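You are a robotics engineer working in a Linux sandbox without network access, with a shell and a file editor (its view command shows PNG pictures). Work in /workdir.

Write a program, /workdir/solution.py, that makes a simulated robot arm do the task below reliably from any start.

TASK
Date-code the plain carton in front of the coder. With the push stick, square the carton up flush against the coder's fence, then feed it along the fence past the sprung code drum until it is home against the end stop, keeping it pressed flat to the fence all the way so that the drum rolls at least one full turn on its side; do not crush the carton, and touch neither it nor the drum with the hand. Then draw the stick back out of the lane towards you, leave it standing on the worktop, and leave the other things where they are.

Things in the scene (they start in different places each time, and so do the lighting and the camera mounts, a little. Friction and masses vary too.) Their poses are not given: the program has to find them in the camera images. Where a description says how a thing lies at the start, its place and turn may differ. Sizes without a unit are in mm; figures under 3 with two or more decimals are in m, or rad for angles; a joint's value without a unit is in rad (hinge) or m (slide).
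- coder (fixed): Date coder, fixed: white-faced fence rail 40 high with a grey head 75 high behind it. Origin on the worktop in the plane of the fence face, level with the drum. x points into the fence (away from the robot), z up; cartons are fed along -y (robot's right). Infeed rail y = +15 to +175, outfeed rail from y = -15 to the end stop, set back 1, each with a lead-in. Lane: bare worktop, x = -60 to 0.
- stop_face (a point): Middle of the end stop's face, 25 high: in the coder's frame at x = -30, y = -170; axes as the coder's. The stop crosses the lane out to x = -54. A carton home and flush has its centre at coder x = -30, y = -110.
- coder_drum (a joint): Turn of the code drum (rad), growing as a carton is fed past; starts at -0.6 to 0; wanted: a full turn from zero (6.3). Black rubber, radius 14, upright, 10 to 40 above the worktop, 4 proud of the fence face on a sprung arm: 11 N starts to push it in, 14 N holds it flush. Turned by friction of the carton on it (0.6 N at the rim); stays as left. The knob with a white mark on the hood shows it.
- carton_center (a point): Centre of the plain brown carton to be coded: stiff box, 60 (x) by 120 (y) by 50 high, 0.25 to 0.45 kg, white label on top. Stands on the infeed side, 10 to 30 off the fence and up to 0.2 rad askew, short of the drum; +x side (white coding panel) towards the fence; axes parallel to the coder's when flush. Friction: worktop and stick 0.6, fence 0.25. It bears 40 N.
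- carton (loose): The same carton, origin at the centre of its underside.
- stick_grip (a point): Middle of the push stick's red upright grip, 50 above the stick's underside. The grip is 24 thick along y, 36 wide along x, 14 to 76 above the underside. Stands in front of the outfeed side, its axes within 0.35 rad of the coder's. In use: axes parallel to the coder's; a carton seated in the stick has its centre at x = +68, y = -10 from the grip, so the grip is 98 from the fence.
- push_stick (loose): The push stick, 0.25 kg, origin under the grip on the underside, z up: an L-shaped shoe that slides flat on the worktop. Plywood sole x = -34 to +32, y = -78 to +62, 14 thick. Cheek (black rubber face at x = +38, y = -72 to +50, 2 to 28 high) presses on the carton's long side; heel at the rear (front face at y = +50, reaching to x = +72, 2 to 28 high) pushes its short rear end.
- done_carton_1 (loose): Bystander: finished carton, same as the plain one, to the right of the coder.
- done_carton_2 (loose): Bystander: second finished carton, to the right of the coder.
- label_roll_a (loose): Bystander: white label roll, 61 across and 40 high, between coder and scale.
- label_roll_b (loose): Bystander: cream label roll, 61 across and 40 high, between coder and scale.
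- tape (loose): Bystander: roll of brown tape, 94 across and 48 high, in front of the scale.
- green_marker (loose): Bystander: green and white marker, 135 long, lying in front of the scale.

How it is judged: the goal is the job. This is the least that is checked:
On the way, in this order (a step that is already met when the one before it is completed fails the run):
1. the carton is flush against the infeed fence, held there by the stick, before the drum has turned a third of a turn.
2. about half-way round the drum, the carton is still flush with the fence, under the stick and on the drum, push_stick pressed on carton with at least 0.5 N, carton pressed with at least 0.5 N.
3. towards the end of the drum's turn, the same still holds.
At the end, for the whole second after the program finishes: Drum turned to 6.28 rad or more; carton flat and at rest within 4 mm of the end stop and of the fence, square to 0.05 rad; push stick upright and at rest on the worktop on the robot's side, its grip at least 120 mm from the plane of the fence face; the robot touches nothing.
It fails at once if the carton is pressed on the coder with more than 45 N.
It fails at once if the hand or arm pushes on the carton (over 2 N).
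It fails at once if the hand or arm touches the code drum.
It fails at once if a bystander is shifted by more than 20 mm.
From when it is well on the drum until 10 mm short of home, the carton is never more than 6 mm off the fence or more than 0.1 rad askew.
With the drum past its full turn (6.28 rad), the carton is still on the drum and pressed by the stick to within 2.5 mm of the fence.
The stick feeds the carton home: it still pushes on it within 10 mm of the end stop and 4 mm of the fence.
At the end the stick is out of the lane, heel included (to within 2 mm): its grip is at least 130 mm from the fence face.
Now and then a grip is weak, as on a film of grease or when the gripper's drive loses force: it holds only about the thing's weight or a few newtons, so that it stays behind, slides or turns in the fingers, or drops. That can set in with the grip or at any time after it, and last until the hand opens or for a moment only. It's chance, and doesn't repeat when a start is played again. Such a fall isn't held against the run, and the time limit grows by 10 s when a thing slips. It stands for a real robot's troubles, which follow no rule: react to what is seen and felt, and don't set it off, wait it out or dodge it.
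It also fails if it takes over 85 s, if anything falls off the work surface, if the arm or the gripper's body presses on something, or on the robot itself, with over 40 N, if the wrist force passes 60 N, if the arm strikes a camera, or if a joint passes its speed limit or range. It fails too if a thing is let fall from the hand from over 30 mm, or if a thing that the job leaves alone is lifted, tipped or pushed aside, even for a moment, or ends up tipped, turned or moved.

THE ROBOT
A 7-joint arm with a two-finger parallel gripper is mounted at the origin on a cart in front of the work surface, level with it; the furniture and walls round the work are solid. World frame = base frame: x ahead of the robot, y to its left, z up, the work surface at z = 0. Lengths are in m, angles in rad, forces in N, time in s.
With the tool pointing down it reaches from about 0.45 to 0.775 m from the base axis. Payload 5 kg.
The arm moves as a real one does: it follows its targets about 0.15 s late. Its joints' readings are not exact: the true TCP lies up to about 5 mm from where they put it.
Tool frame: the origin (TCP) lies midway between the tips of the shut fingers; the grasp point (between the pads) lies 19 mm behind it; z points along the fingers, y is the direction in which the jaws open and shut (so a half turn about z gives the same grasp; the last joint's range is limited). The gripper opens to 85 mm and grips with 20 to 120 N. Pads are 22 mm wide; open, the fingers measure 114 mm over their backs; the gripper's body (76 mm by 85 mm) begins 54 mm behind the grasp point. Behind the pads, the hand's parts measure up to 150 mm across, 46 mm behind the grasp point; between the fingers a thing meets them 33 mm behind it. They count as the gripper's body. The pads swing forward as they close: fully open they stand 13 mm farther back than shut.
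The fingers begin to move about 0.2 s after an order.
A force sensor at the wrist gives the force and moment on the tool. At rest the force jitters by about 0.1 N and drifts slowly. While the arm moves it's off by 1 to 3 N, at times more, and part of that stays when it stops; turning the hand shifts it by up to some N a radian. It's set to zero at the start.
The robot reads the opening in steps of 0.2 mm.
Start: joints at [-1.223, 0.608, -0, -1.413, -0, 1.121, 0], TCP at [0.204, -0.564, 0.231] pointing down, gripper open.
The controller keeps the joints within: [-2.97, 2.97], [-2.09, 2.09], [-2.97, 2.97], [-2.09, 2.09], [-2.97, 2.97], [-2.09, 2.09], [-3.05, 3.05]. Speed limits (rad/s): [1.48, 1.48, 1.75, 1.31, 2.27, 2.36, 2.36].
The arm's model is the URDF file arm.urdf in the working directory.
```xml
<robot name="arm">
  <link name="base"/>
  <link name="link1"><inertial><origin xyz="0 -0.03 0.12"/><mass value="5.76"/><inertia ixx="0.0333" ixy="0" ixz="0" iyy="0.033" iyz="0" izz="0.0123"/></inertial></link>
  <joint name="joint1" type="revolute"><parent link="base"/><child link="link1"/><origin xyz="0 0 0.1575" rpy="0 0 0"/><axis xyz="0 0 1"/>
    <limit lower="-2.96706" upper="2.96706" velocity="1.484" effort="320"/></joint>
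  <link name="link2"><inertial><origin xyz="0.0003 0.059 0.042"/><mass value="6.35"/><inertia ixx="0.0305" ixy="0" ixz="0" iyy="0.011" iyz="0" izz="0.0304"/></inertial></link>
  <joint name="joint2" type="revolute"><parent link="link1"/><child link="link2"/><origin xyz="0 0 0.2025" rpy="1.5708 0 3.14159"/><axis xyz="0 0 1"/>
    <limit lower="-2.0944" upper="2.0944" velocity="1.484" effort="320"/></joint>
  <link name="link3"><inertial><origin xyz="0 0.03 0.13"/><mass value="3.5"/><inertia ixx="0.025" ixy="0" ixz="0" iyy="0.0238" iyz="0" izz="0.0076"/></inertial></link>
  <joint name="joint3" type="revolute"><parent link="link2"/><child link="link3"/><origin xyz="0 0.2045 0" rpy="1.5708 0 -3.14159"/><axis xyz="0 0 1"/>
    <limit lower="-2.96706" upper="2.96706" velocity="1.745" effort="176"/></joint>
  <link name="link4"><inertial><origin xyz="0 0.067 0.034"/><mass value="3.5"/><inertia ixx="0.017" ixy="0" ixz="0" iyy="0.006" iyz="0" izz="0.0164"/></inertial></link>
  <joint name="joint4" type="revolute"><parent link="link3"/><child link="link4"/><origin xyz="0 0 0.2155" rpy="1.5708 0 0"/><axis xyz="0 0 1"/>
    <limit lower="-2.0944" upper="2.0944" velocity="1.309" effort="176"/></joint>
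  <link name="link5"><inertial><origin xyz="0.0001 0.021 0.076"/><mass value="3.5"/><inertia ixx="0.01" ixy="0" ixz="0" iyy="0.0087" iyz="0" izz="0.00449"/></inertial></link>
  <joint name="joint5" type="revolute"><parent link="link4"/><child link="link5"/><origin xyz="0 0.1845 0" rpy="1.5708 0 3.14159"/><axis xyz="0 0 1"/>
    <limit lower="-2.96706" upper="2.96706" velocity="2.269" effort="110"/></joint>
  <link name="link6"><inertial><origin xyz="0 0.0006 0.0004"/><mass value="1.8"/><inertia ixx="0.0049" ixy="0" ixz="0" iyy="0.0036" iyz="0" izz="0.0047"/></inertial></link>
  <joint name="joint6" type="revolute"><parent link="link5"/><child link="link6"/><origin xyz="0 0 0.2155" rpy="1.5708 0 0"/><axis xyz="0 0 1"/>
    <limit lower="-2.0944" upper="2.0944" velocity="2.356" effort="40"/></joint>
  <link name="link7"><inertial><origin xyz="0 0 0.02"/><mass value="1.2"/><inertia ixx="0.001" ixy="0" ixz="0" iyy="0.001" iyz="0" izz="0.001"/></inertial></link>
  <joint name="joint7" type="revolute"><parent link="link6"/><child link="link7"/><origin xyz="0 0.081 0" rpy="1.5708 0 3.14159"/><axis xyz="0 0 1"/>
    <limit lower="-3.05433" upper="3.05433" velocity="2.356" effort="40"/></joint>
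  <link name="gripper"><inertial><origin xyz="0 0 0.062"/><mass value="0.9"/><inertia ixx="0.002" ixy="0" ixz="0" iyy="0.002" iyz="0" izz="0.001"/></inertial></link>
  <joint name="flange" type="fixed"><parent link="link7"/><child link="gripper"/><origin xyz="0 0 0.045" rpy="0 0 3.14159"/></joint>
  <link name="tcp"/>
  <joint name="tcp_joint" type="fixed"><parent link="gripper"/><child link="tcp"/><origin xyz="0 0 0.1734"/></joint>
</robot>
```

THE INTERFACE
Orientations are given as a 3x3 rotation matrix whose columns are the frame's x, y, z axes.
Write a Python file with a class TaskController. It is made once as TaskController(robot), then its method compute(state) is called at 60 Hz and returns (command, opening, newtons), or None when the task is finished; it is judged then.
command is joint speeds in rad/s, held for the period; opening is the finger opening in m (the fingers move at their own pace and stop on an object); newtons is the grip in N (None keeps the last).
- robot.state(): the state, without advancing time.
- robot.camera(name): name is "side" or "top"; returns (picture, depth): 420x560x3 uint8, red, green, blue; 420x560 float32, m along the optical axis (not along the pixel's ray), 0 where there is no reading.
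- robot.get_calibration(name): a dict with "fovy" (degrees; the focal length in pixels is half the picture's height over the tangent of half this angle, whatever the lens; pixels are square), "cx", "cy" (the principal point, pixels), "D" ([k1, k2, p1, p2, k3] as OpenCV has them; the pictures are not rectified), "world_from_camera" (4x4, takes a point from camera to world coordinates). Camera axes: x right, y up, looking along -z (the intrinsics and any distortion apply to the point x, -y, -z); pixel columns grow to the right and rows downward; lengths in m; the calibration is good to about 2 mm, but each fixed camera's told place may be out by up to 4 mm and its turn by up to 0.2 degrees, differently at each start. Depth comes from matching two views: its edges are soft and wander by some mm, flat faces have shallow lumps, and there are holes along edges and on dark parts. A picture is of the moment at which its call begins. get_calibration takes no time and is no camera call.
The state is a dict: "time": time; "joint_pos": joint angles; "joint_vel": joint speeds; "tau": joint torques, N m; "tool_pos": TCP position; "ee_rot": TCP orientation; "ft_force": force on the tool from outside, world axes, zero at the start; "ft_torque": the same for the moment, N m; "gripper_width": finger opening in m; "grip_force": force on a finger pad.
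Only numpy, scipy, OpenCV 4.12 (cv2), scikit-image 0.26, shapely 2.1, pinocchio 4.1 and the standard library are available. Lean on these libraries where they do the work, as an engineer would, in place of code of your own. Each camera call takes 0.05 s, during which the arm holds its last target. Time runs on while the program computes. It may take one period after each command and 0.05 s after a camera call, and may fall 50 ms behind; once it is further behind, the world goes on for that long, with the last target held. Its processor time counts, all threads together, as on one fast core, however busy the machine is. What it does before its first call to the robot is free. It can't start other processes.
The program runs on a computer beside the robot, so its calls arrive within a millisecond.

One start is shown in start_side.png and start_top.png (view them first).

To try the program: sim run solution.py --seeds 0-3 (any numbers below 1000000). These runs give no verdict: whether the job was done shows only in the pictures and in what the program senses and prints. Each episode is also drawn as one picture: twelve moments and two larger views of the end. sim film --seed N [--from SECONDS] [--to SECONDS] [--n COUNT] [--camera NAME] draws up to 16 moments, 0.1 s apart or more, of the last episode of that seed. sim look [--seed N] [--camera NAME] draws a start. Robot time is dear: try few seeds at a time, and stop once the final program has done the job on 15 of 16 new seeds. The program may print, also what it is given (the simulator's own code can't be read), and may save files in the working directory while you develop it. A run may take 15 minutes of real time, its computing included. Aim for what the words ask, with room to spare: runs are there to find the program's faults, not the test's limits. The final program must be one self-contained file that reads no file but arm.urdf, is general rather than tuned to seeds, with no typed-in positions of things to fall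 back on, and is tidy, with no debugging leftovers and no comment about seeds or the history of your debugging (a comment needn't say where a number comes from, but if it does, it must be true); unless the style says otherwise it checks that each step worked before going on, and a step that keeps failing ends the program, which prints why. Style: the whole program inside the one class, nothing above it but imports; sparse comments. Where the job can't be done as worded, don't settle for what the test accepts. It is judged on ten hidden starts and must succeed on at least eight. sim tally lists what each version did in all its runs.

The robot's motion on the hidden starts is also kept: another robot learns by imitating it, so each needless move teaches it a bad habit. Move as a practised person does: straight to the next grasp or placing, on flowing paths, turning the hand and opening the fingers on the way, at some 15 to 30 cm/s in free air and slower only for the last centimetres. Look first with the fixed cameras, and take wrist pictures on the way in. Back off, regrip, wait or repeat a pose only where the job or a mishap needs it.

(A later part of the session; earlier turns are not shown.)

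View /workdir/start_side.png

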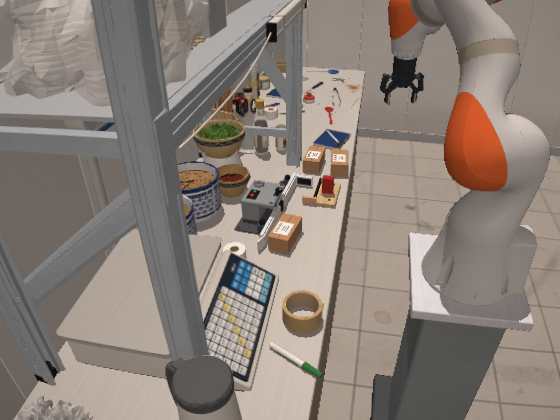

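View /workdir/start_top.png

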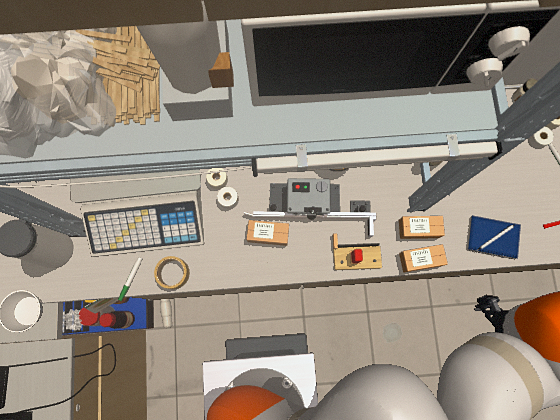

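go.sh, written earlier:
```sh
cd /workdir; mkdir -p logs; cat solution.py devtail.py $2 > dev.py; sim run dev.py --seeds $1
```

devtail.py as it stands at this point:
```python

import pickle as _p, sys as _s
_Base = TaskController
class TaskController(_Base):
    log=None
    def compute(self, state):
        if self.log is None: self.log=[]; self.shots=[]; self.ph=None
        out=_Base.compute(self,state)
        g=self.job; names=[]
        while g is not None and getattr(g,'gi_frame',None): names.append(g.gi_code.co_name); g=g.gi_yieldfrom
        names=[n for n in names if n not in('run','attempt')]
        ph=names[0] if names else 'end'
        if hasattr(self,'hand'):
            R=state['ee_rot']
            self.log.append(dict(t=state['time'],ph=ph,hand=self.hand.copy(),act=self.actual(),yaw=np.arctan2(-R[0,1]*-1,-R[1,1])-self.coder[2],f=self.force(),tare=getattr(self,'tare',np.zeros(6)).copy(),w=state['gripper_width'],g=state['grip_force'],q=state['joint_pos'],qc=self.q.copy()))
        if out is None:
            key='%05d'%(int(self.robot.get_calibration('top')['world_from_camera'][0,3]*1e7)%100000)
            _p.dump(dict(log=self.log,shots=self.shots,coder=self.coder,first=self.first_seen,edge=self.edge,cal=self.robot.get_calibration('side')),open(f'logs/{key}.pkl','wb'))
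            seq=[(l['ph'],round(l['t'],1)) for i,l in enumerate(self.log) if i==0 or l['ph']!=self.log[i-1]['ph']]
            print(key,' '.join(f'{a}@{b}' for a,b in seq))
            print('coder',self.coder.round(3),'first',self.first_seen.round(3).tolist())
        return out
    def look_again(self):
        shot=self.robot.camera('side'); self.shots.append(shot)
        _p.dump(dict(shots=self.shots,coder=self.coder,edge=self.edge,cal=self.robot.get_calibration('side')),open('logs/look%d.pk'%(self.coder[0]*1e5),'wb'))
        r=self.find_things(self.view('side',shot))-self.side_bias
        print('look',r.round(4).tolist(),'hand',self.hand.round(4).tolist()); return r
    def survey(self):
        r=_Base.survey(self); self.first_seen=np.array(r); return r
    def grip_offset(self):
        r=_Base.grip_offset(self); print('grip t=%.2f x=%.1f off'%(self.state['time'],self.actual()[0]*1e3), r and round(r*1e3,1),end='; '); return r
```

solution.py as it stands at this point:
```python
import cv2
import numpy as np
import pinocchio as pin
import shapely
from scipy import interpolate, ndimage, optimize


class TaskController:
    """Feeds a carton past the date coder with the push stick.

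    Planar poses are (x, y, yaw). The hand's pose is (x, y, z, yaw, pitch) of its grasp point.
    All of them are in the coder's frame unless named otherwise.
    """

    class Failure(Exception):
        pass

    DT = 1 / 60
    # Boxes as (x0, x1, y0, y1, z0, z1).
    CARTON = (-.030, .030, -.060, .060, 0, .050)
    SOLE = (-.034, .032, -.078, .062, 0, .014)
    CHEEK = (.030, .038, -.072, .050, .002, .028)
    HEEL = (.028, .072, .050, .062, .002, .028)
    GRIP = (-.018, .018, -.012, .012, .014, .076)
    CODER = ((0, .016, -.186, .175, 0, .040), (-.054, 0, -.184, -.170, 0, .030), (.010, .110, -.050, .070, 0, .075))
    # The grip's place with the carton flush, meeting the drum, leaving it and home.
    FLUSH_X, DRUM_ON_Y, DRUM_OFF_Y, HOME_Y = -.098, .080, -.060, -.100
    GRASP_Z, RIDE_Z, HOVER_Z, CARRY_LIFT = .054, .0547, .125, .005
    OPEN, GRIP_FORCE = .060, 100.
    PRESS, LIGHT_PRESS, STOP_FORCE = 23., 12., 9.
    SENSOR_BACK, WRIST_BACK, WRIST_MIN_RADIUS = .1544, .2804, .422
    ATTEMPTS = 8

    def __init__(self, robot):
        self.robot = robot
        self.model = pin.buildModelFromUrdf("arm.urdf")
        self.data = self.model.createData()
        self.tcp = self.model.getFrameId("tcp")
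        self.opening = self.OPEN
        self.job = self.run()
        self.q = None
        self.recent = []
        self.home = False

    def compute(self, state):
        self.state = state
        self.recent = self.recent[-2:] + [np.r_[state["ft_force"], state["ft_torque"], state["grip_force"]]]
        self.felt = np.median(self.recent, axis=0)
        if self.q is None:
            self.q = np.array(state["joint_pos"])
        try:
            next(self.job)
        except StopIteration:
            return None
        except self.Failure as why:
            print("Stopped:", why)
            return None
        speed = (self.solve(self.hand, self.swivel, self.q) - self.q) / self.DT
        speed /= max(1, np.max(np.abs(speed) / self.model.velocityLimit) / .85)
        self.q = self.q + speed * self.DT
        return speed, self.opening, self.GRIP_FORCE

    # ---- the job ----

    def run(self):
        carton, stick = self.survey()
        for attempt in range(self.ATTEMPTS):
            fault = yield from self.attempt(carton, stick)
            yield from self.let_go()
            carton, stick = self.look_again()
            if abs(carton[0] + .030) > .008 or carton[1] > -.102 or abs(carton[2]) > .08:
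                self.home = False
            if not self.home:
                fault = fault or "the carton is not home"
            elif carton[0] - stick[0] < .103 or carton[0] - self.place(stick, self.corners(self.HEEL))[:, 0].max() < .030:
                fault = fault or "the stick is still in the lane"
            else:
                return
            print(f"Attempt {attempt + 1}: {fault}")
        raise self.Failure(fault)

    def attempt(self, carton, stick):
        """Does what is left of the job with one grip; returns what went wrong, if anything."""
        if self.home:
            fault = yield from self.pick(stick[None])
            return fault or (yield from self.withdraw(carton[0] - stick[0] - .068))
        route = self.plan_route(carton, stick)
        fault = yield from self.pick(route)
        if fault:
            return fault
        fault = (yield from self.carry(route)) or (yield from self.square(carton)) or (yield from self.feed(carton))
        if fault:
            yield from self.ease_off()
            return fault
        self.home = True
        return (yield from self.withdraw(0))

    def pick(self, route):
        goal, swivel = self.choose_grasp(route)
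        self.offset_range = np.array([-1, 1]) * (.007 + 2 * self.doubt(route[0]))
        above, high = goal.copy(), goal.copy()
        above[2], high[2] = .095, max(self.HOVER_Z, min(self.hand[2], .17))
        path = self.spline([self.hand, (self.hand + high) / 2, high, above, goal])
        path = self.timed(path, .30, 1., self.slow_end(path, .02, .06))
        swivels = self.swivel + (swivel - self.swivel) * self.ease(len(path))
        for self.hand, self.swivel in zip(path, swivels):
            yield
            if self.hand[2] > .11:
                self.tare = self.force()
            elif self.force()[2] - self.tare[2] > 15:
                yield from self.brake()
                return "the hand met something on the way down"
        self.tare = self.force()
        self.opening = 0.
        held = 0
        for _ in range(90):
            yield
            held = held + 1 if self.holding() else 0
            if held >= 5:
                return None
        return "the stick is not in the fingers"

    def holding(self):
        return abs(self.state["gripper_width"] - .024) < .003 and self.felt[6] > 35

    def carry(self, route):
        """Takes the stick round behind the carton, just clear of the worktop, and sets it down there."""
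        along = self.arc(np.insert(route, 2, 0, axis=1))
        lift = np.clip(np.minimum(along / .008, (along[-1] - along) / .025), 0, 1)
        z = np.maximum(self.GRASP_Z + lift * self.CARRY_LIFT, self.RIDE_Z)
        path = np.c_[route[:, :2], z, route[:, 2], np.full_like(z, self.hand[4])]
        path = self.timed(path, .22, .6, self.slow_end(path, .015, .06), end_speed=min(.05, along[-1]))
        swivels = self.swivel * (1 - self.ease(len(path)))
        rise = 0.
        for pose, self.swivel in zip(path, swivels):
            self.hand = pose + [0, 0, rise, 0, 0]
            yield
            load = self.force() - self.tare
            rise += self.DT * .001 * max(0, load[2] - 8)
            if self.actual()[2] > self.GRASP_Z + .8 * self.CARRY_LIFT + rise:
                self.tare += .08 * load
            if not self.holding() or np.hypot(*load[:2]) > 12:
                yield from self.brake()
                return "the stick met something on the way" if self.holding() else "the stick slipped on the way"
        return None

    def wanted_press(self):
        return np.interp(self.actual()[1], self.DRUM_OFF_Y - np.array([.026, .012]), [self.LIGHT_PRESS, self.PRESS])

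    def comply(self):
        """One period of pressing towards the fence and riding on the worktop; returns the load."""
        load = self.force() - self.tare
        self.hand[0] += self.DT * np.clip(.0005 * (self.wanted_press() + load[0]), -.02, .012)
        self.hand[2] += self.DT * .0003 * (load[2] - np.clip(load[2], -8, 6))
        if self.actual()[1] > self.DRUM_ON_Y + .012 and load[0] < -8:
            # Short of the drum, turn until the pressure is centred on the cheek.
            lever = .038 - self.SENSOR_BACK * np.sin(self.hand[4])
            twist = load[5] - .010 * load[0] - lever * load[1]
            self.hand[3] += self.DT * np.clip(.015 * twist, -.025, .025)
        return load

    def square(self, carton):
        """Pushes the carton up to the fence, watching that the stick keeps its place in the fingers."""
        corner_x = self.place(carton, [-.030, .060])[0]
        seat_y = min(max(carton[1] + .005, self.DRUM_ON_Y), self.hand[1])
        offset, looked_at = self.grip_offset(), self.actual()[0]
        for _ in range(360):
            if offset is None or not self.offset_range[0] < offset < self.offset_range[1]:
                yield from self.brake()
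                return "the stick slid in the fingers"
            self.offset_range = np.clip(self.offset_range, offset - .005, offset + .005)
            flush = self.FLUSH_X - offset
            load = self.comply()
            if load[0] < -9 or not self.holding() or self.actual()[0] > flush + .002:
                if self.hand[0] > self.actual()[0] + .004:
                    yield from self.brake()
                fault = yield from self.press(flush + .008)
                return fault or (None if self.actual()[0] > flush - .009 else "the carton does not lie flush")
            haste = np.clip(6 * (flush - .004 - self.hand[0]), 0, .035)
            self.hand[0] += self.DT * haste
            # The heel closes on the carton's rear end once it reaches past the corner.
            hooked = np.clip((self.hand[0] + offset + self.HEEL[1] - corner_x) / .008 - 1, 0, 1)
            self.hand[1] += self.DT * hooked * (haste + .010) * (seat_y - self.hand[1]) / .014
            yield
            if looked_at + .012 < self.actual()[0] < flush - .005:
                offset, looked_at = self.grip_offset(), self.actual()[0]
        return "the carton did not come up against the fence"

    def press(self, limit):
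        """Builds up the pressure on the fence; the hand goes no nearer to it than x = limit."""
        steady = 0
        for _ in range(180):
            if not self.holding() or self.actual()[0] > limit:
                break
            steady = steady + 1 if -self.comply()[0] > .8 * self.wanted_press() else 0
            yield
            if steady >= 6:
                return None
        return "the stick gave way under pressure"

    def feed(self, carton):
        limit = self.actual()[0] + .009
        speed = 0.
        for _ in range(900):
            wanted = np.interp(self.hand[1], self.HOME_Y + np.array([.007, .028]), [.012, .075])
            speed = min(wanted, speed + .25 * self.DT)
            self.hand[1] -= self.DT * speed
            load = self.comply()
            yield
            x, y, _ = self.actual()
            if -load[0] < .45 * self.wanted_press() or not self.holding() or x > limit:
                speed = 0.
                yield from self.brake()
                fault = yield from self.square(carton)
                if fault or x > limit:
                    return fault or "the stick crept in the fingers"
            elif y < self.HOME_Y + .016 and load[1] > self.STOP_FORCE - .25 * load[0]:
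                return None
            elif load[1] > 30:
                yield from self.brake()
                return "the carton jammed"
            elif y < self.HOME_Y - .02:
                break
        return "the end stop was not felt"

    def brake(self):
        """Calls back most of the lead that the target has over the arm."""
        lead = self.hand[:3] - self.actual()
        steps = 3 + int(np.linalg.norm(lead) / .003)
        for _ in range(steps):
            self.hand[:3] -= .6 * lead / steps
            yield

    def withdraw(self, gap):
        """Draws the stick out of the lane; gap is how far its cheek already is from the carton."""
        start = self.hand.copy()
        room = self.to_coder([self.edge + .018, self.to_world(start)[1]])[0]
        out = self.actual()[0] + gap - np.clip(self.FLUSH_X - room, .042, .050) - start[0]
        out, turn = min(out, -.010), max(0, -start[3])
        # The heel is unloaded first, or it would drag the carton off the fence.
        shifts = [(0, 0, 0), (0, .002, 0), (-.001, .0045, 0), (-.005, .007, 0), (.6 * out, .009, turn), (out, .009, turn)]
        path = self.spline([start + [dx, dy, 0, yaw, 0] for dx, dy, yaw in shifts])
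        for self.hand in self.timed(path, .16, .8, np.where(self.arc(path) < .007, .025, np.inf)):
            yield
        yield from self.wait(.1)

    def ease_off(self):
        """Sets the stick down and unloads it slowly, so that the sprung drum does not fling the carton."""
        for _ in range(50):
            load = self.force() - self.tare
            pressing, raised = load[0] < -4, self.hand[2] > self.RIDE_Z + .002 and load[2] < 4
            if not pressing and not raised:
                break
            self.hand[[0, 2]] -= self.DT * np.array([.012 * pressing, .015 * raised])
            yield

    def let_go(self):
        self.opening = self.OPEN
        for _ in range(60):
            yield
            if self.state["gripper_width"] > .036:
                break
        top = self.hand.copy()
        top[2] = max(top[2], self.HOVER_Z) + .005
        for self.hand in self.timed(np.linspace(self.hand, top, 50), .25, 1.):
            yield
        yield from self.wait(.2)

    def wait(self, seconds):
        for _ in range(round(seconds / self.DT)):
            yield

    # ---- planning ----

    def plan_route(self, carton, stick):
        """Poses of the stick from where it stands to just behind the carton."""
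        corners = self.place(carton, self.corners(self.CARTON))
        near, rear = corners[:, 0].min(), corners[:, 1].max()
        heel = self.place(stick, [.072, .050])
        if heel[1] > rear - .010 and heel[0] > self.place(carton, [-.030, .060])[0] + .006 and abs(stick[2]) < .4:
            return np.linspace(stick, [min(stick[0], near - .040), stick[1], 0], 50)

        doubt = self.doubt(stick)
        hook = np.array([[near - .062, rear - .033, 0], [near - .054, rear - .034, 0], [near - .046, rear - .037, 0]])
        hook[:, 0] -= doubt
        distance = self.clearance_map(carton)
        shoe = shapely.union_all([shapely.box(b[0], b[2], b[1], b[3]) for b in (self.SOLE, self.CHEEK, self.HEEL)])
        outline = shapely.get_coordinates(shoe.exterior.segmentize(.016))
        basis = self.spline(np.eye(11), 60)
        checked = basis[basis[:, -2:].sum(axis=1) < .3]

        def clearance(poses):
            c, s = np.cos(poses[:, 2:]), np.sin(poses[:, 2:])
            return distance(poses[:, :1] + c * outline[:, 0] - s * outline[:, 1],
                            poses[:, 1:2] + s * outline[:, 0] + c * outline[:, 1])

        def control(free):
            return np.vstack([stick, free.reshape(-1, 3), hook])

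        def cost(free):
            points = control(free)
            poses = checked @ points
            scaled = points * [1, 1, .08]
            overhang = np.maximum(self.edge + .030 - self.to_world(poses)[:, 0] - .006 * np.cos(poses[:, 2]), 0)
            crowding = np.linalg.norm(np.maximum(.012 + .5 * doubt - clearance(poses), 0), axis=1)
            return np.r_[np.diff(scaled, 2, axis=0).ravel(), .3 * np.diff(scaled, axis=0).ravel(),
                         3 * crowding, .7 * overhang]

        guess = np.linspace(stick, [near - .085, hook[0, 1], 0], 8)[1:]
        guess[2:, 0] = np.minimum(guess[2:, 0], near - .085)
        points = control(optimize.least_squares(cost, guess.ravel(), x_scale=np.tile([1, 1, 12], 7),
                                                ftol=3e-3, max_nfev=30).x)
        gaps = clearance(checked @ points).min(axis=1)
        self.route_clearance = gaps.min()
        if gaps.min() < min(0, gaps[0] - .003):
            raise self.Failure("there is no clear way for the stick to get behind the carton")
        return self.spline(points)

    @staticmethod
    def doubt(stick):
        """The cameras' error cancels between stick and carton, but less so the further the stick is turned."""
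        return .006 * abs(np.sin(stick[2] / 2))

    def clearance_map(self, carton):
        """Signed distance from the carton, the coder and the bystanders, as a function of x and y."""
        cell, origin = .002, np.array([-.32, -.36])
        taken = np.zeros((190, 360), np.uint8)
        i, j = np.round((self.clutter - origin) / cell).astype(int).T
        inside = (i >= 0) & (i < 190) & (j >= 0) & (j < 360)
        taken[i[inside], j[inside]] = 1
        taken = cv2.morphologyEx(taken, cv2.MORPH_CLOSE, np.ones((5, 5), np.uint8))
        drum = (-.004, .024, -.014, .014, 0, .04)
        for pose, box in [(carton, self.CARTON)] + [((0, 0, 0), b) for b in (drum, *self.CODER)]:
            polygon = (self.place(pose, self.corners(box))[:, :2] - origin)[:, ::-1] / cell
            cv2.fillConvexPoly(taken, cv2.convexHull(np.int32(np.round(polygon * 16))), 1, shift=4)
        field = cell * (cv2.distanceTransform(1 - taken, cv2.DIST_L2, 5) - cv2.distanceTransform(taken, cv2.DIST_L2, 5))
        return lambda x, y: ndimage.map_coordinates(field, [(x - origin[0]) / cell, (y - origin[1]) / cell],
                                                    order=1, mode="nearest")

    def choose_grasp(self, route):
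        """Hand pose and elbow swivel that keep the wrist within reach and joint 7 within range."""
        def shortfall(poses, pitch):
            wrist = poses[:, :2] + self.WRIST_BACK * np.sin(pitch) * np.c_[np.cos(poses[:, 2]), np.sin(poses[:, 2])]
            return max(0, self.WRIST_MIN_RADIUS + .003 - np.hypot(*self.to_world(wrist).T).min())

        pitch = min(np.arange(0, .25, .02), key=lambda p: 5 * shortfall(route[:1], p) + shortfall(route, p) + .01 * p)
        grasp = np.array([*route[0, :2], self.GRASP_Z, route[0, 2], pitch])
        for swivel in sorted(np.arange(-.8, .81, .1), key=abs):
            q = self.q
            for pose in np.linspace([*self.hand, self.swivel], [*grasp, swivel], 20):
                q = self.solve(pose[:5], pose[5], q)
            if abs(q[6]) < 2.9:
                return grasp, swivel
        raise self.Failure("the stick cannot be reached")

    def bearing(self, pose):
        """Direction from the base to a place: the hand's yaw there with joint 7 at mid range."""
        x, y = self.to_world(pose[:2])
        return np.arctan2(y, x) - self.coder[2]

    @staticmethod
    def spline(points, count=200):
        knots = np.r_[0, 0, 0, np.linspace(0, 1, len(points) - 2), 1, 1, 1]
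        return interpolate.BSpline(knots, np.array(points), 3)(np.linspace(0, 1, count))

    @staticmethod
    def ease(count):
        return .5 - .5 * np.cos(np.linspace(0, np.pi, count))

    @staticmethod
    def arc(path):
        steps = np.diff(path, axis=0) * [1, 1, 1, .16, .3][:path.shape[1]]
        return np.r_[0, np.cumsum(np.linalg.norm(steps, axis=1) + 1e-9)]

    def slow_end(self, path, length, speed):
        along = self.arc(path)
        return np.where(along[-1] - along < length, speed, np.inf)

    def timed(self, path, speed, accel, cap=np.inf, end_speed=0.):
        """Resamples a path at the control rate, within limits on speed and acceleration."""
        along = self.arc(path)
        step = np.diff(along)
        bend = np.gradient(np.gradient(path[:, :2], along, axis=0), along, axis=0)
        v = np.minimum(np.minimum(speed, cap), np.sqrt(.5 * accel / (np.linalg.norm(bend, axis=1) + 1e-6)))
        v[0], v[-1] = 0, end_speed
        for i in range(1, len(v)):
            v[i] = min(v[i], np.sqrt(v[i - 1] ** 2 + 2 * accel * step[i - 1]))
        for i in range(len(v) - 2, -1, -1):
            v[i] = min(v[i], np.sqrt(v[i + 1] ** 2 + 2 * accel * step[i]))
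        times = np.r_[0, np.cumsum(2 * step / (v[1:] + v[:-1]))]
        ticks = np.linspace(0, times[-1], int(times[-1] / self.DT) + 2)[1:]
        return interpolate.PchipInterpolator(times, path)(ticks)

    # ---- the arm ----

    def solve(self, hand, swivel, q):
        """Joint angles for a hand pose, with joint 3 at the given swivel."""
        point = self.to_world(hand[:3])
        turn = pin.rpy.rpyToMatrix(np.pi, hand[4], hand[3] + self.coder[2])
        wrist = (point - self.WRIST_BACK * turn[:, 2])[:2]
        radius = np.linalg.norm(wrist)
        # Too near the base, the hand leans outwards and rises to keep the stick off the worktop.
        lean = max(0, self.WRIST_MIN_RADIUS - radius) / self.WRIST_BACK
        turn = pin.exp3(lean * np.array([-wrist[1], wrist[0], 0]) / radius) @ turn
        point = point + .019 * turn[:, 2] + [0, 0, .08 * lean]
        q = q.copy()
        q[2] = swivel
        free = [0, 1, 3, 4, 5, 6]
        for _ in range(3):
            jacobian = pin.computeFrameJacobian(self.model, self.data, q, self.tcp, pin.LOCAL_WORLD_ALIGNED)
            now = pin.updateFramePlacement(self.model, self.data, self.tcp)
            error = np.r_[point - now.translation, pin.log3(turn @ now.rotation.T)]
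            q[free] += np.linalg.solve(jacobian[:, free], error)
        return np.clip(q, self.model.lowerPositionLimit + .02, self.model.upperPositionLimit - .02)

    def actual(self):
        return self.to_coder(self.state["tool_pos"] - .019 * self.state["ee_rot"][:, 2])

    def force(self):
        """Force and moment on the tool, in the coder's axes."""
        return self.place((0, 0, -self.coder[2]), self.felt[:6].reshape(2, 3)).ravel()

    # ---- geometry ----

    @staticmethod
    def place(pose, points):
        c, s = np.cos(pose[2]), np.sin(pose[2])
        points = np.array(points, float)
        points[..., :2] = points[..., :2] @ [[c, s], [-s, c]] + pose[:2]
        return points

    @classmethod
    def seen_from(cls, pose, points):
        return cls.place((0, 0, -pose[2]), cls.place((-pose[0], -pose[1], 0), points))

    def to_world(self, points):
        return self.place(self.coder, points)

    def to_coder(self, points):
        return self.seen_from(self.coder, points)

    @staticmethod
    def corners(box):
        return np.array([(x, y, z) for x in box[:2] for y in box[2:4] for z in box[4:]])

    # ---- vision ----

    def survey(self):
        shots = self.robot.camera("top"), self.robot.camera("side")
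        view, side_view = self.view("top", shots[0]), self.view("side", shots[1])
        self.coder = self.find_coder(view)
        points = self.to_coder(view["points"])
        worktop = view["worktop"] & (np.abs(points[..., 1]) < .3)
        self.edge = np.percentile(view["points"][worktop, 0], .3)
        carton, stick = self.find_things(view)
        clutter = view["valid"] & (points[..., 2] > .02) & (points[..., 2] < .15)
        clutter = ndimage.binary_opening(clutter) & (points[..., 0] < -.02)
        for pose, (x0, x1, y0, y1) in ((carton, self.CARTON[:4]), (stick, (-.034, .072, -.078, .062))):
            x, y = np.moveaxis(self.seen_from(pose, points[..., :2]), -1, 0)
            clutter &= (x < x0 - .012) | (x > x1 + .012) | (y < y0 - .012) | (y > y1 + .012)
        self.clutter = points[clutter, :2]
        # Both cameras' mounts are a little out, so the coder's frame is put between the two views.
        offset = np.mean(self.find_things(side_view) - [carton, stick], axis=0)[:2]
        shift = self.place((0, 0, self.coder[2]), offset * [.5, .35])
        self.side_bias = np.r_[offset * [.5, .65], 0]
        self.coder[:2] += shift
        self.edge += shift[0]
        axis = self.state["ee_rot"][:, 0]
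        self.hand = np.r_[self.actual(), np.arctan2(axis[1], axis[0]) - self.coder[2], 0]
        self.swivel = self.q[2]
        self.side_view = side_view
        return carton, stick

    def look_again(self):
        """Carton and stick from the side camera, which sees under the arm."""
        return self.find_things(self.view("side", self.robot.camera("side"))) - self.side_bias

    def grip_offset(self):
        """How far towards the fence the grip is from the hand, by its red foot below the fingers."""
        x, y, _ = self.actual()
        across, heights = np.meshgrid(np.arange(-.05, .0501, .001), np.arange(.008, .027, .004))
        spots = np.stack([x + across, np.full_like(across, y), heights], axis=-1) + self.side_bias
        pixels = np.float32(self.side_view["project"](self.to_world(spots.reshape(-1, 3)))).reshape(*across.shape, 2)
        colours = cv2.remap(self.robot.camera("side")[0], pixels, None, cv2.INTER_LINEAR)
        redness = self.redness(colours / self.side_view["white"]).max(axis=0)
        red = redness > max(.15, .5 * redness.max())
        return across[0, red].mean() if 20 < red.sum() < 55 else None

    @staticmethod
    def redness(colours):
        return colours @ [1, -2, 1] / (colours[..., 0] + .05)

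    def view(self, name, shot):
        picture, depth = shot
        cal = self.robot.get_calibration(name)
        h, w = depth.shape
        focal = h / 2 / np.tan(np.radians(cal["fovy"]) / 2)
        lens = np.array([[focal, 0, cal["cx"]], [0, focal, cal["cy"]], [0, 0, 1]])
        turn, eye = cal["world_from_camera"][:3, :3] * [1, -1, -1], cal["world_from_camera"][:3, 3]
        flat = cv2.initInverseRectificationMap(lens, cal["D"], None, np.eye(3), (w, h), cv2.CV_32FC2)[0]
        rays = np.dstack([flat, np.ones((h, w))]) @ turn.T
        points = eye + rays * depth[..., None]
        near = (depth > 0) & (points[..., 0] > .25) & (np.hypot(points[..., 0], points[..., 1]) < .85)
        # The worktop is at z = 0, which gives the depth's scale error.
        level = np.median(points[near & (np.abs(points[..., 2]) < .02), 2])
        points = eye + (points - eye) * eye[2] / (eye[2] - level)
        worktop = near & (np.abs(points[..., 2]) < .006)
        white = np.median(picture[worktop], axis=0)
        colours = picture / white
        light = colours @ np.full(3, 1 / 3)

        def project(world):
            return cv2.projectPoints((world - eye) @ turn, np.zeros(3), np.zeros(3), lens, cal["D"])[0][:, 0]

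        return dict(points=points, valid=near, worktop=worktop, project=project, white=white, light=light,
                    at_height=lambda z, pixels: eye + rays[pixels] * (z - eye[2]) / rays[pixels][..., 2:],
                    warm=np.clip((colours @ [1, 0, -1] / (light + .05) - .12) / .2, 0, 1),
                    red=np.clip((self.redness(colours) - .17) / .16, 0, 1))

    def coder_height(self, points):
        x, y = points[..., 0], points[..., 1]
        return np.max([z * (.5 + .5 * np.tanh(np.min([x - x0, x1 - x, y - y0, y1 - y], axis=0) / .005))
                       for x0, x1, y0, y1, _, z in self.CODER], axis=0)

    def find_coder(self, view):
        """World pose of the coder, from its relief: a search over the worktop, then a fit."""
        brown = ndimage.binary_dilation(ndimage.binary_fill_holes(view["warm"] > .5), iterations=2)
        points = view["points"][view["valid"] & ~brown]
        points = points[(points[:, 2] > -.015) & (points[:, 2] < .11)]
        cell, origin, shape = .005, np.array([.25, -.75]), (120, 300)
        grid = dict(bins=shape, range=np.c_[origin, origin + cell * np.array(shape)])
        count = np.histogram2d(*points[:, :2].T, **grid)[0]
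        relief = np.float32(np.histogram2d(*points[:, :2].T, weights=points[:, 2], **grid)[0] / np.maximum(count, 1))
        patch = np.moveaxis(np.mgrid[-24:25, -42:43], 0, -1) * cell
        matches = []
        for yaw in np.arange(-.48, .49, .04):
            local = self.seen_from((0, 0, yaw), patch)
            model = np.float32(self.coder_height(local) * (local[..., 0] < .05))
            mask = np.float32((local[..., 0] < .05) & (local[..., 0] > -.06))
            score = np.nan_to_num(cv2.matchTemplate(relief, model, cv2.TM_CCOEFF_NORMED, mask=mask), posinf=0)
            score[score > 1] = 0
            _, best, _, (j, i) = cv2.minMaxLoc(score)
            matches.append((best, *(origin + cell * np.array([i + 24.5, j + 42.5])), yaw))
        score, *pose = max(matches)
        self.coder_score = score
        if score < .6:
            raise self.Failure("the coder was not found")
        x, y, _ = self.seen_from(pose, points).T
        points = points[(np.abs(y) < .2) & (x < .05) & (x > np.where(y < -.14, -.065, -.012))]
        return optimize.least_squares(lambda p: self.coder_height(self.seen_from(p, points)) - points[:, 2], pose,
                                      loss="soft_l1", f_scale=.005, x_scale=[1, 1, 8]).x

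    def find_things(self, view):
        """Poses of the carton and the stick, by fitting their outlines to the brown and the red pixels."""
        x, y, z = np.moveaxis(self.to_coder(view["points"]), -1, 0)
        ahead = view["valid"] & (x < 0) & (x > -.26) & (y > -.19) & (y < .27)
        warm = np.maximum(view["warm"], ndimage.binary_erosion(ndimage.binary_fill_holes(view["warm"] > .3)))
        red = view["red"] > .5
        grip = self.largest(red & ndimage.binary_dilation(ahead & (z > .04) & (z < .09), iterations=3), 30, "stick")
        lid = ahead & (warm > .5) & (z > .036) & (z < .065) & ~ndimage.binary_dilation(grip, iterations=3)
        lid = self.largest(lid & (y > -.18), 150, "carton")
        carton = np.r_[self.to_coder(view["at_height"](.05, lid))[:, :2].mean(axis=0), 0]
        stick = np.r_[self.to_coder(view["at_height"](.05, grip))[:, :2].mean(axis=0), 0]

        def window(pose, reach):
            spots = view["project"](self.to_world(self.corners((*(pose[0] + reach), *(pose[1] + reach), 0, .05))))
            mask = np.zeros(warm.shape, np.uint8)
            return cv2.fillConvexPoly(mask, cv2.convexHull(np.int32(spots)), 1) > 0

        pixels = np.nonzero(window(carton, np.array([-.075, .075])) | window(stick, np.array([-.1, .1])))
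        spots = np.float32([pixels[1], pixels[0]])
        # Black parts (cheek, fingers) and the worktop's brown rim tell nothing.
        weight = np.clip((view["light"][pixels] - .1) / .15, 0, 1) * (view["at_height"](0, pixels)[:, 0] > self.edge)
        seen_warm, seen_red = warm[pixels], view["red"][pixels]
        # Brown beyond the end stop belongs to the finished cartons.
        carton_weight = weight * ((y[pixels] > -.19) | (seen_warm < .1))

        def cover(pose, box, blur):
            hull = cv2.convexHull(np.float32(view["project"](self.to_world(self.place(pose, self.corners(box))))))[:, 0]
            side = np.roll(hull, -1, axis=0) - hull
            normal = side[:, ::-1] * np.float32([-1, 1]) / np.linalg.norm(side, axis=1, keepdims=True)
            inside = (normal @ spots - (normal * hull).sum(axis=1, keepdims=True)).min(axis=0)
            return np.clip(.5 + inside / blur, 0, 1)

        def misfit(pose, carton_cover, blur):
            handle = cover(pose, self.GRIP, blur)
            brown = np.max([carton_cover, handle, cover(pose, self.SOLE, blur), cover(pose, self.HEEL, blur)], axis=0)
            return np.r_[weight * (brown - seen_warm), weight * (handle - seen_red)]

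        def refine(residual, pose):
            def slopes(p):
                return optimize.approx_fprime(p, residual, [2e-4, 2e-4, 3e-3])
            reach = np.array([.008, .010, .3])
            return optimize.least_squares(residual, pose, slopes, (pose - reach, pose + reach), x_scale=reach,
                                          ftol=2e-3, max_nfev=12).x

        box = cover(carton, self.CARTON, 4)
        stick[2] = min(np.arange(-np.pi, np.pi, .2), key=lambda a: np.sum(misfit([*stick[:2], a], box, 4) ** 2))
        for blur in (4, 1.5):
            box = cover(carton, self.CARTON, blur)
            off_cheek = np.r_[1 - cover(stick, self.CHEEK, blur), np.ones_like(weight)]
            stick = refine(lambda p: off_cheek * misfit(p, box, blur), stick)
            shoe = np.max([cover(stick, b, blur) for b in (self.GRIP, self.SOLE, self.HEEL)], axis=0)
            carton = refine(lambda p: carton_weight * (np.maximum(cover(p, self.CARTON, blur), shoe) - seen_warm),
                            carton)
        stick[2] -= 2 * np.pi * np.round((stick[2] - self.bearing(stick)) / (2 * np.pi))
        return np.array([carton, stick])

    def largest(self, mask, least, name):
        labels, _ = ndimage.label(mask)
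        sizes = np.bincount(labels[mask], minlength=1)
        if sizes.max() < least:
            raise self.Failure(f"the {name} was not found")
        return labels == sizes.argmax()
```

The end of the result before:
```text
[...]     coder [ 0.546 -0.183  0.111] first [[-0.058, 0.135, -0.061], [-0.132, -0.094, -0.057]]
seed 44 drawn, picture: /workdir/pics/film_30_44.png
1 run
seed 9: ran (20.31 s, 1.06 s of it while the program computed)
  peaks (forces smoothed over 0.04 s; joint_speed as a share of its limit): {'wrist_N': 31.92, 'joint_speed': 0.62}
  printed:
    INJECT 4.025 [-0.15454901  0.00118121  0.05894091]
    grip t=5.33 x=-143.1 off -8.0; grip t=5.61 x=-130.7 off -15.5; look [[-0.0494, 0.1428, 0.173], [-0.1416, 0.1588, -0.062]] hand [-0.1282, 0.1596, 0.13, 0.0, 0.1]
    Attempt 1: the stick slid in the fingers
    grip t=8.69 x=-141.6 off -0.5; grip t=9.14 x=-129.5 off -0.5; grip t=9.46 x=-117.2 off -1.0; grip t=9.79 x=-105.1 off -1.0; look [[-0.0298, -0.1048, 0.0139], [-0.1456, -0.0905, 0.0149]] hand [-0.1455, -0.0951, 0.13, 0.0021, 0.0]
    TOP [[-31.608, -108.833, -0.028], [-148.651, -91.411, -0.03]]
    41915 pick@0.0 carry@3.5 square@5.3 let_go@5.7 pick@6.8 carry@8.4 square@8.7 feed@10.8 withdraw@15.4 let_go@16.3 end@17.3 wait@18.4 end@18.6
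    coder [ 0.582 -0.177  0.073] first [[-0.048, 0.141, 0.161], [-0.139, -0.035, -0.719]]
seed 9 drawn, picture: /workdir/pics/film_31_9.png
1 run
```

```bash
cd /workdir; python - <<'E'
s=open('solution.py').read()
def rep(a,b):
    global s
    assert a in s,a
    s=s.replace(a,b)
rep("""        # Brown beyond the end stop belongs to the finished cartons.
        carton_weight = weight * ((y[pixels] > -.19) | (seen_warm < .1))
""","""        carton_weight = weight if ignored is None else weight * ~ignored[pixels]
""")
rep("def find_things(self, view):","def find_things(self, view, ignored=None):")
rep("""        return self.find_things(self.view("side", self.robot.camera("side"))) - self.side_bias
""","""        first = self.side_view
        finished_cartons = ndimage.binary_dilation((first["warm"] > .3) & (self.to_coder(first["points"])[..., 1] < -.18))
        return self.find_things(self.view("side", self.robot.camera("side")), finished_cartons) - self.side_bias
""")
rep("carton[1] > -.102","carton[1] > -.100")
rep("        self.home = False\n\n    def compute","        self.fence_yaw = 0.\n        self.home = False\n\n    def compute")
rep("""            self.hand[3] += self.DT * np.clip(.015 * twist, -.025, .025)
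""","""            self.hand[3] += self.DT * np.clip(.015 * twist, -.025, .025)
            self.fence_yaw = np.clip(self.hand[3], -.025, .025)
""")
rep("near - .040), stick[1], 0]","near - .040), stick[1], self.fence_yaw]")
rep("max(0, -start[3])","max(0, self.fence_yaw - start[3])")
rep("        self.route_clearance = gaps.min()\n","")
rep("        self.coder_score = score\n","")
rep("""            else:
                return
""","""            else:
                print(f"Done: carton centre at x = {1e3 * carton[0]:.0f}, y = {1e3 * carton[1]:.0f} mm, "
                      f"{carton[2]:.2f} rad askew; grip {-1e3 * stick[0]:.0f} mm from the fence.")
                return
""")
open('solution.py','w').write(s)
s=open('devtail.py').read()
a=s.index("    def look_again"); b=s.index("    def survey")
s=s[:a]+s[b:]
rep("edge=self.edge,","edge=self.edge,clutter=self.clutter,")
open('devtail.py','w').write(s)
E
awk 'length>120{print FILENAME": "FNR": "length}' solution.py; sed -n 1,290p solution.py; rm logs/*; for s in 17 25 31 23; do bash go.sh $s epi.py; done
```

```text
solution.py: 76: 122
solution.py: 245: 122
solution.py: 480: 122
import cv2
import numpy as np
import pinocchio as pin
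import shapely
from scipy import interpolate, ndimage, optimize


class TaskController:
    """Feeds a carton past the date coder with the push stick.

    Planar poses are (x, y, yaw). The hand's pose is (x, y, z, yaw, pitch) of its grasp point.
    All of them are in the coder's frame unless named otherwise.
    """

    class Failure(Exception):
        pass

    DT = 1 / 60
    # Boxes as (x0, x1, y0, y1, z0, z1).
    CARTON = (-.030, .030, -.060, .060, 0, .050)
    SOLE = (-.034, .032, -.078, .062, 0, .014)
    CHEEK = (.030, .038, -.072, .050, .002, .028)
    HEEL = (.028, .072, .050, .062, .002, .028)
    GRIP = (-.018, .018, -.012, .012, .014, .076)
    CODER = ((0, .016, -.186, .175, 0, .040), (-.054, 0, -.184, -.170, 0, .030), (.010, .110, -.050, .070, 0, .075))
    # The grip's place with the carton flush, meeting the drum, leaving it and home.
    FLUSH_X, DRUM_ON_Y, DRUM_OFF_Y, HOME_Y = -.098, .080, -.060, -.100
    GRASP_Z, RIDE_Z, HOVER_Z, CARRY_LIFT = .054, .0547, .125, .005
    OPEN, GRIP_FORCE = .060, 100.
    PRESS, LIGHT_PRESS, STOP_FORCE = 23., 12., 9.
    SENSOR_BACK, WRIST_BACK, WRIST_MIN_RADIUS = .1544, .2804, .422
    ATTEMPTS = 8

    def __init__(self, robot):
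        self.robot = robot
        self.model = pin.buildModelFromUrdf("arm.urdf")
        self.data = self.model.createData()
        self.tcp = self.model.getFrameId("tcp")
        self.opening = self.OPEN
        self.job = self.run()
        self.q = None
        self.recent = []
        self.fence_yaw = 0.
        self.home = False

    def compute(self, state):
        self.state = state
        self.recent = self.recent[-2:] + [np.r_[state["ft_force"], state["ft_torque"], state["grip_force"]]]
        self.felt = np.median(self.recent, axis=0)
        if self.q is None:
            self.q = np.array(state["joint_pos"])
        try:
            next(self.job)
        except StopIteration:
            return None
        except self.Failure as why:
            print("Stopped:", why)
            return None
        speed = (self.solve(self.hand, self.swivel, self.q) - self.q) / self.DT
        speed /= max(1, np.max(np.abs(speed) / self.model.velocityLimit) / .85)
        self.q = self.q + speed * self.DT
        return speed, self.opening, self.GRIP_FORCE

    # ---- the job ----

    def run(self):
        carton, stick = self.survey()
        for attempt in range(self.ATTEMPTS):
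            fault = yield from self.attempt(carton, stick)
            yield from self.let_go()
            carton, stick = self.look_again()
            if abs(carton[0] + .030) > .008 or carton[1] > -.100 or abs(carton[2]) > .08:
                self.home = False
            if not self.home:
                fault = fault or "the carton is not home"
            elif carton[0] - stick[0] < .103 or carton[0] - self.place(stick, self.corners(self.HEEL))[:, 0].max() < .030:
                fault = fault or "the stick is still in the lane"
            else:
                print(f"Done: carton centre at x = {1e3 * carton[0]:.0f}, y = {1e3 * carton[1]:.0f} mm, "
                      f"{carton[2]:.2f} rad askew; grip {-1e3 * stick[0]:.0f} mm from the fence.")
                return
            print(f"Attempt {attempt + 1}: {fault}")
        raise self.Failure(fault)

    def attempt(self, carton, stick):
        """Does what is left of the job with one grip; returns what went wrong, if anything."""
        if self.home:
            fault = yield from self.pick(stick[None])
            return fault or (yield from self.withdraw(carton[0] - stick[0] - .068))
        route = self.plan_route(carton, stick)
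        fault = yield from self.pick(route)
        if fault:
            return fault
        fault = (yield from self.carry(route)) or (yield from self.square(carton)) or (yield from self.feed(carton))
        if fault:
            yield from self.ease_off()
            return fault
        self.home = True
        return (yield from self.withdraw(0))

    def pick(self, route):
        goal, swivel = self.choose_grasp(route)
        self.offset_range = np.array([-1, 1]) * (.007 + 2 * self.doubt(route[0]))
        above, high = goal.copy(), goal.copy()
        above[2], high[2] = .095, max(self.HOVER_Z, min(self.hand[2], .17))
        path = self.spline([self.hand, (self.hand + high) / 2, high, above, goal])
        path = self.timed(path, .30, 1., self.slow_end(path, .02, .06))
        swivels = self.swivel + (swivel - self.swivel) * self.ease(len(path))
        for self.hand, self.swivel in zip(path, swivels):
            yield
            if self.hand[2] > .11:
                self.tare = self.force()
            elif self.force()[2] - self.tare[2] > 15:
                yield from self.brake()
                return "the hand met something on the way down"
        self.tare = self.force()
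        self.opening = 0.
        held = 0
        for _ in range(90):
            yield
            held = held + 1 if self.holding() else 0
            if held >= 5:
                return None
        return "the stick is not in the fingers"

    def holding(self):
        return abs(self.state["gripper_width"] - .024) < .003 and self.felt[6] > 35

    def carry(self, route):
        """Takes the stick round behind the carton, just clear of the worktop, and sets it down there."""
        along = self.arc(np.insert(route, 2, 0, axis=1))
        lift = np.clip(np.minimum(along / .008, (along[-1] - along) / .025), 0, 1)
        z = np.maximum(self.GRASP_Z + lift * self.CARRY_LIFT, self.RIDE_Z)
        path = np.c_[route[:, :2], z, route[:, 2], np.full_like(z, self.hand[4])]
        path = self.timed(path, .22, .6, self.slow_end(path, .015, .06), end_speed=min(.05, along[-1]))
        swivels = self.swivel * (1 - self.ease(len(path)))
        rise = 0.
        for pose, self.swivel in zip(path, swivels):
            self.hand = pose + [0, 0, rise, 0, 0]
            yield
            load = self.force() - self.tare
            rise += self.DT * .001 * max(0, load[2] - 8)
            if self.actual()[2] > self.GRASP_Z + .8 * self.CARRY_LIFT + rise:
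                self.tare += .08 * load
            if not self.holding() or np.hypot(*load[:2]) > 12:
                yield from self.brake()
                return "the stick met something on the way" if self.holding() else "the stick slipped on the way"
        return None

    def wanted_press(self):
        return np.interp(self.actual()[1], self.DRUM_OFF_Y - np.array([.026, .012]), [self.LIGHT_PRESS, self.PRESS])

    def comply(self):
        """One period of pressing towards the fence and riding on the worktop; returns the load."""
        load = self.force() - self.tare
        self.hand[0] += self.DT * np.clip(.0005 * (self.wanted_press() + load[0]), -.02, .012)
        self.hand[2] += self.DT * .0003 * (load[2] - np.clip(load[2], -8, 6))
        if self.actual()[1] > self.DRUM_ON_Y + .012 and load[0] < -8:
            # Short of the drum, turn until the pressure is centred on the cheek.
            lever = .038 - self.SENSOR_BACK * np.sin(self.hand[4])
            twist = load[5] - .010 * load[0] - lever * load[1]
            self.hand[3] += self.DT * np.clip(.015 * twist, -.025, .025)
            self.fence_yaw = np.clip(self.hand[3], -.025, .025)
        return load

    def square(self, carton):
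        """Pushes the carton up to the fence, watching that the stick keeps its place in the fingers."""
        corner_x = self.place(carton, [-.030, .060])[0]
        seat_y = min(max(carton[1] + .005, self.DRUM_ON_Y), self.hand[1])
        offset, looked_at = self.grip_offset(), self.actual()[0]
        for _ in range(360):
            if offset is None or not self.offset_range[0] < offset < self.offset_range[1]:
                yield from self.brake()
                return "the stick slid in the fingers"
            self.offset_range = np.clip(self.offset_range, offset - .005, offset + .005)
            flush = self.FLUSH_X - offset
            load = self.comply()
            if load[0] < -9 or not self.holding() or self.actual()[0] > flush + .002:
                if self.hand[0] > self.actual()[0] + .004:
                    yield from self.brake()
                fault = yield from self.press(flush + .008)
                return fault or (None if self.actual()[0] > flush - .009 else "the carton does not lie flush")
            haste = np.clip(6 * (flush - .004 - self.hand[0]), 0, .035)
            self.hand[0] += self.DT * haste
            # The heel closes on the carton's rear end once it reaches past the corner.
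            hooked = np.clip((self.hand[0] + offset + self.HEEL[1] - corner_x) / .008 - 1, 0, 1)
            self.hand[1] += self.DT * hooked * (haste + .010) * (seat_y - self.hand[1]) / .014
            yield
            if looked_at + .012 < self.actual()[0] < flush - .005:
                offset, looked_at = self.grip_offset(), self.actual()[0]
        return "the carton did not come up against the fence"

    def press(self, limit):
        """Builds up the pressure on the fence; the hand goes no nearer to it than x = limit."""
        steady = 0
        for _ in range(180):
            if not self.holding() or self.actual()[0] > limit:
                break
            steady = steady + 1 if -self.comply()[0] > .8 * self.wanted_press() else 0
            yield
            if steady >= 6:
                return None
        return "the stick gave way under pressure"

    def feed(self, carton):
        limit = self.actual()[0] + .009
        speed = 0.
        for _ in range(900):
            wanted = np.interp(self.hand[1], self.HOME_Y + np.array([.007, .028]), [.012, .075])
            speed = min(wanted, speed + .25 * self.DT)
            self.hand[1] -= self.DT * speed
            load = self.comply()
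            yield
            x, y, _ = self.actual()
            if -load[0] < .45 * self.wanted_press() or not self.holding() or x > limit:
                speed = 0.
                yield from self.brake()
                fault = yield from self.square(carton)
                if fault or x > limit:
                    return fault or "the stick crept in the fingers"
            elif y < self.HOME_Y + .016 and load[1] > self.STOP_FORCE - .25 * load[0]:
                return None
            elif load[1] > 30:
                yield from self.brake()
                return "the carton jammed"
            elif y < self.HOME_Y - .02:
                break
        return "the end stop was not felt"

    def brake(self):
        """Calls back most of the lead that the target has over the arm."""
        lead = self.hand[:3] - self.actual()
        steps = 3 + int(np.linalg.norm(lead) / .003)
        for _ in range(steps):
            self.hand[:3] -= .6 * lead / steps
            yield

    def withdraw(self, gap):
        """Draws the stick out of the lane; gap is how far its cheek already is from the carton."""
        start = self.hand.copy()
        room = self.to_coder([self.edge + .018, self.to_world(start)[1]])[0]
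        out = self.actual()[0] + gap - np.clip(self.FLUSH_X - room, .042, .050) - start[0]
        out, turn = min(out, -.010), max(0, self.fence_yaw - start[3])
        # The heel is unloaded first, or it would drag the carton off the fence.
        shifts = [(0, 0, 0), (0, .002, 0), (-.001, .0045, 0), (-.005, .007, 0), (.6 * out, .009, turn), (out, .009, turn)]
        path = self.spline([start + [dx, dy, 0, yaw, 0] for dx, dy, yaw in shifts])
        for self.hand in self.timed(path, .16, .8, np.where(self.arc(path) < .007, .025, np.inf)):
            yield
        yield from self.wait(.1)

    def ease_off(self):
        """Sets the stick down and unloads it slowly, so that the sprung drum does not fling the carton."""
        for _ in range(50):
            load = self.force() - self.tare
            pressing, raised = load[0] < -4, self.hand[2] > self.RIDE_Z + .002 and load[2] < 4
            if not pressing and not raised:
                break
            self.hand[[0, 2]] -= self.DT * np.array([.012 * pressing, .015 * raised])
            yield

    def let_go(self):
        self.opening = self.OPEN
        for _ in range(60):
            yield
            if self.state["gripper_width"] > .036:
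                break
        top = self.hand.copy()
        top[2] = max(top[2], self.HOVER_Z) + .005
        for self.hand in self.timed(np.linspace(self.hand, top, 50), .25, 1.):
            yield
        yield from self.wait(.2)

    def wait(self, seconds):
        for _ in range(round(seconds / self.DT)):
            yield

    # ---- planning ----

    def plan_route(self, carton, stick):
        """Poses of the stick from where it stands to just behind the carton."""
        corners = self.place(carton, self.corners(self.CARTON))
        near, rear = corners[:, 0].min(), corners[:, 1].max()
        heel = self.place(stick, [.072, .050])
        if heel[1] > rear - .010 and heel[0] > self.place(carton, [-.030, .060])[0] + .006 and abs(stick[2]) < .4:
            return np.linspace(stick, [min(stick[0], near - .040), stick[1], self.fence_yaw], 50)

        doubt = self.doubt(stick)
        hook = np.array([[near - .062, rear - .033, 0], [near - .054, rear - .034, 0], [near - .046, rear - .037, 0]])
        hook[:, 0] -= doubt
        distance = self.clearance_map(carton)
seed 17: ran (15.62 s, 0.87 s of it while the program computed)
  peaks (forces smoothed over 0.04 s; joint_speed as a share of its limit): {'wrist_N': 29.97, 'joint_speed': 0.6}
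  printed:
    grip t=5.30 x=-143.5 off -1.5; grip t=5.58 x=-131.1 off -1.5; grip t=5.90 x=-118.9 off -2.0; grip t=6.22 x=-106.8 off -2.0; Done: carton centre at x = -32, y = -108 mm, 0.01 rad askew; grip 149 mm from the fence.
    TOP [[-31.719, -107.946, 0.001], [-148.468, -92.261, -0.001]]
    96746 pick@0.0 carry@3.5 square@5.3 feed@7.0 withdraw@10.8 let_go@11.7 end@12.7 wait@13.8 end@14.0
    coder [ 0.578 -0.194 -0.022] first [[-0.056, 0.128, 0.036], [-0.126, -0.058, -0.381]]
seed 17 drawn, picture: /workdir/pics/film_32_17.png
1 run
seed 25: ran (16.33 s, 0.77 s of it while the program computed)
  peaks (forces smoothed over 0.04 s; joint_speed as a share of its limit): {'wrist_N': 33.66, 'joint_speed': 0.61}
  printed:
    grip t=5.39 x=-143.0 off 1.5; grip t=5.69 x=-130.3 off 1.5; grip t=6.01 x=-118.1 off 1.0; grip t=6.36 x=-105.9 off 1.0; Done: carton centre at x = -33, y = -106 mm, -0.03 rad askew; grip 150 mm from the fence.
    TOP [[-32.989, -109.548, -0.029], [-150.274, -92.814, -0.012]]
    38639 pick@0.0 carry@3.2 square@5.4 feed@7.5 withdraw@11.4 let_go@12.3 end@13.3 wait@14.4 end@14.6
    coder [ 0.531 -0.136 -0.001] first [[-0.054, 0.122, 0.083], [-0.135, -0.159, 0.171]]
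seed 25 drawn, picture: /workdir/pics/film_33_25.png
1 run
seed 31: ran (18.87 s, 1.02 s of it while the program computed)
  peaks (forces smoothed over 0.04 s; joint_speed as a share of its limit): {'wrist_N': 33.92, 'joint_speed': 0.62}
  printed:
    grip t=5.41 x=-143.5 off 0.0; grip t=5.69 x=-131.4 off -0.5; Attempt 1: the stick gave way under pressure
    grip t=8.68 x=-121.6 off -1.0; grip t=9.18 x=-109.0 off -1.5; Done: carton centre at x = -32, y = -108 mm, -0.00 rad askew; grip 149 mm from the fence.
    TOP [[-32.168, -107.428, -0.021], [-149.451, -89.042, -0.005]]
    16172 pick@0.0 carry@3.6 square@5.4 let_go@6.0 pick@7.0 carry@8.6 square@8.7 feed@10.0 withdraw@14.0 let_go@14.9 end@15.9 wait@17.0 end@17.2
    coder [ 0.583 -0.197  0.001] first [[-0.05, 0.117, -0.143], [-0.134, -0.086, 0.655]]
seed 31 drawn, picture: /workdir/pics/film_34_31.png
1 run
seed 23: ran (15.72 s, 0.85 s of it while the program computed)
  peaks (forces smoothed over 0.04 s; joint_speed as a share of its limit): {'wrist_N': 31.03, 'joint_speed': 0.61}
  printed:
    grip t=5.25 x=-134.1 off 1.5; grip t=5.53 x=-121.9 off 1.5; grip t=5.85 x=-109.8 off 1.0; Done: carton centre at x = -31, y = -107 mm, 0.01 rad askew; grip 148 mm from the fence.
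    TOP [[-30.192, -107.815, -0.008], [-147.869, -91.787, -0.005]]
    50389 pick@0.0 carry@3.4 square@5.2 feed@6.9 withdraw@10.8 let_go@11.7 end@12.7 wait@13.9 end@14.1
    coder [ 0.543 -0.152 -0.061] first [[-0.045, 0.123, -0.082], [-0.133, -0.122, -0.057]]
seed 23 drawn, picture: /workdir/pics/film_35_23.png
1 run
```

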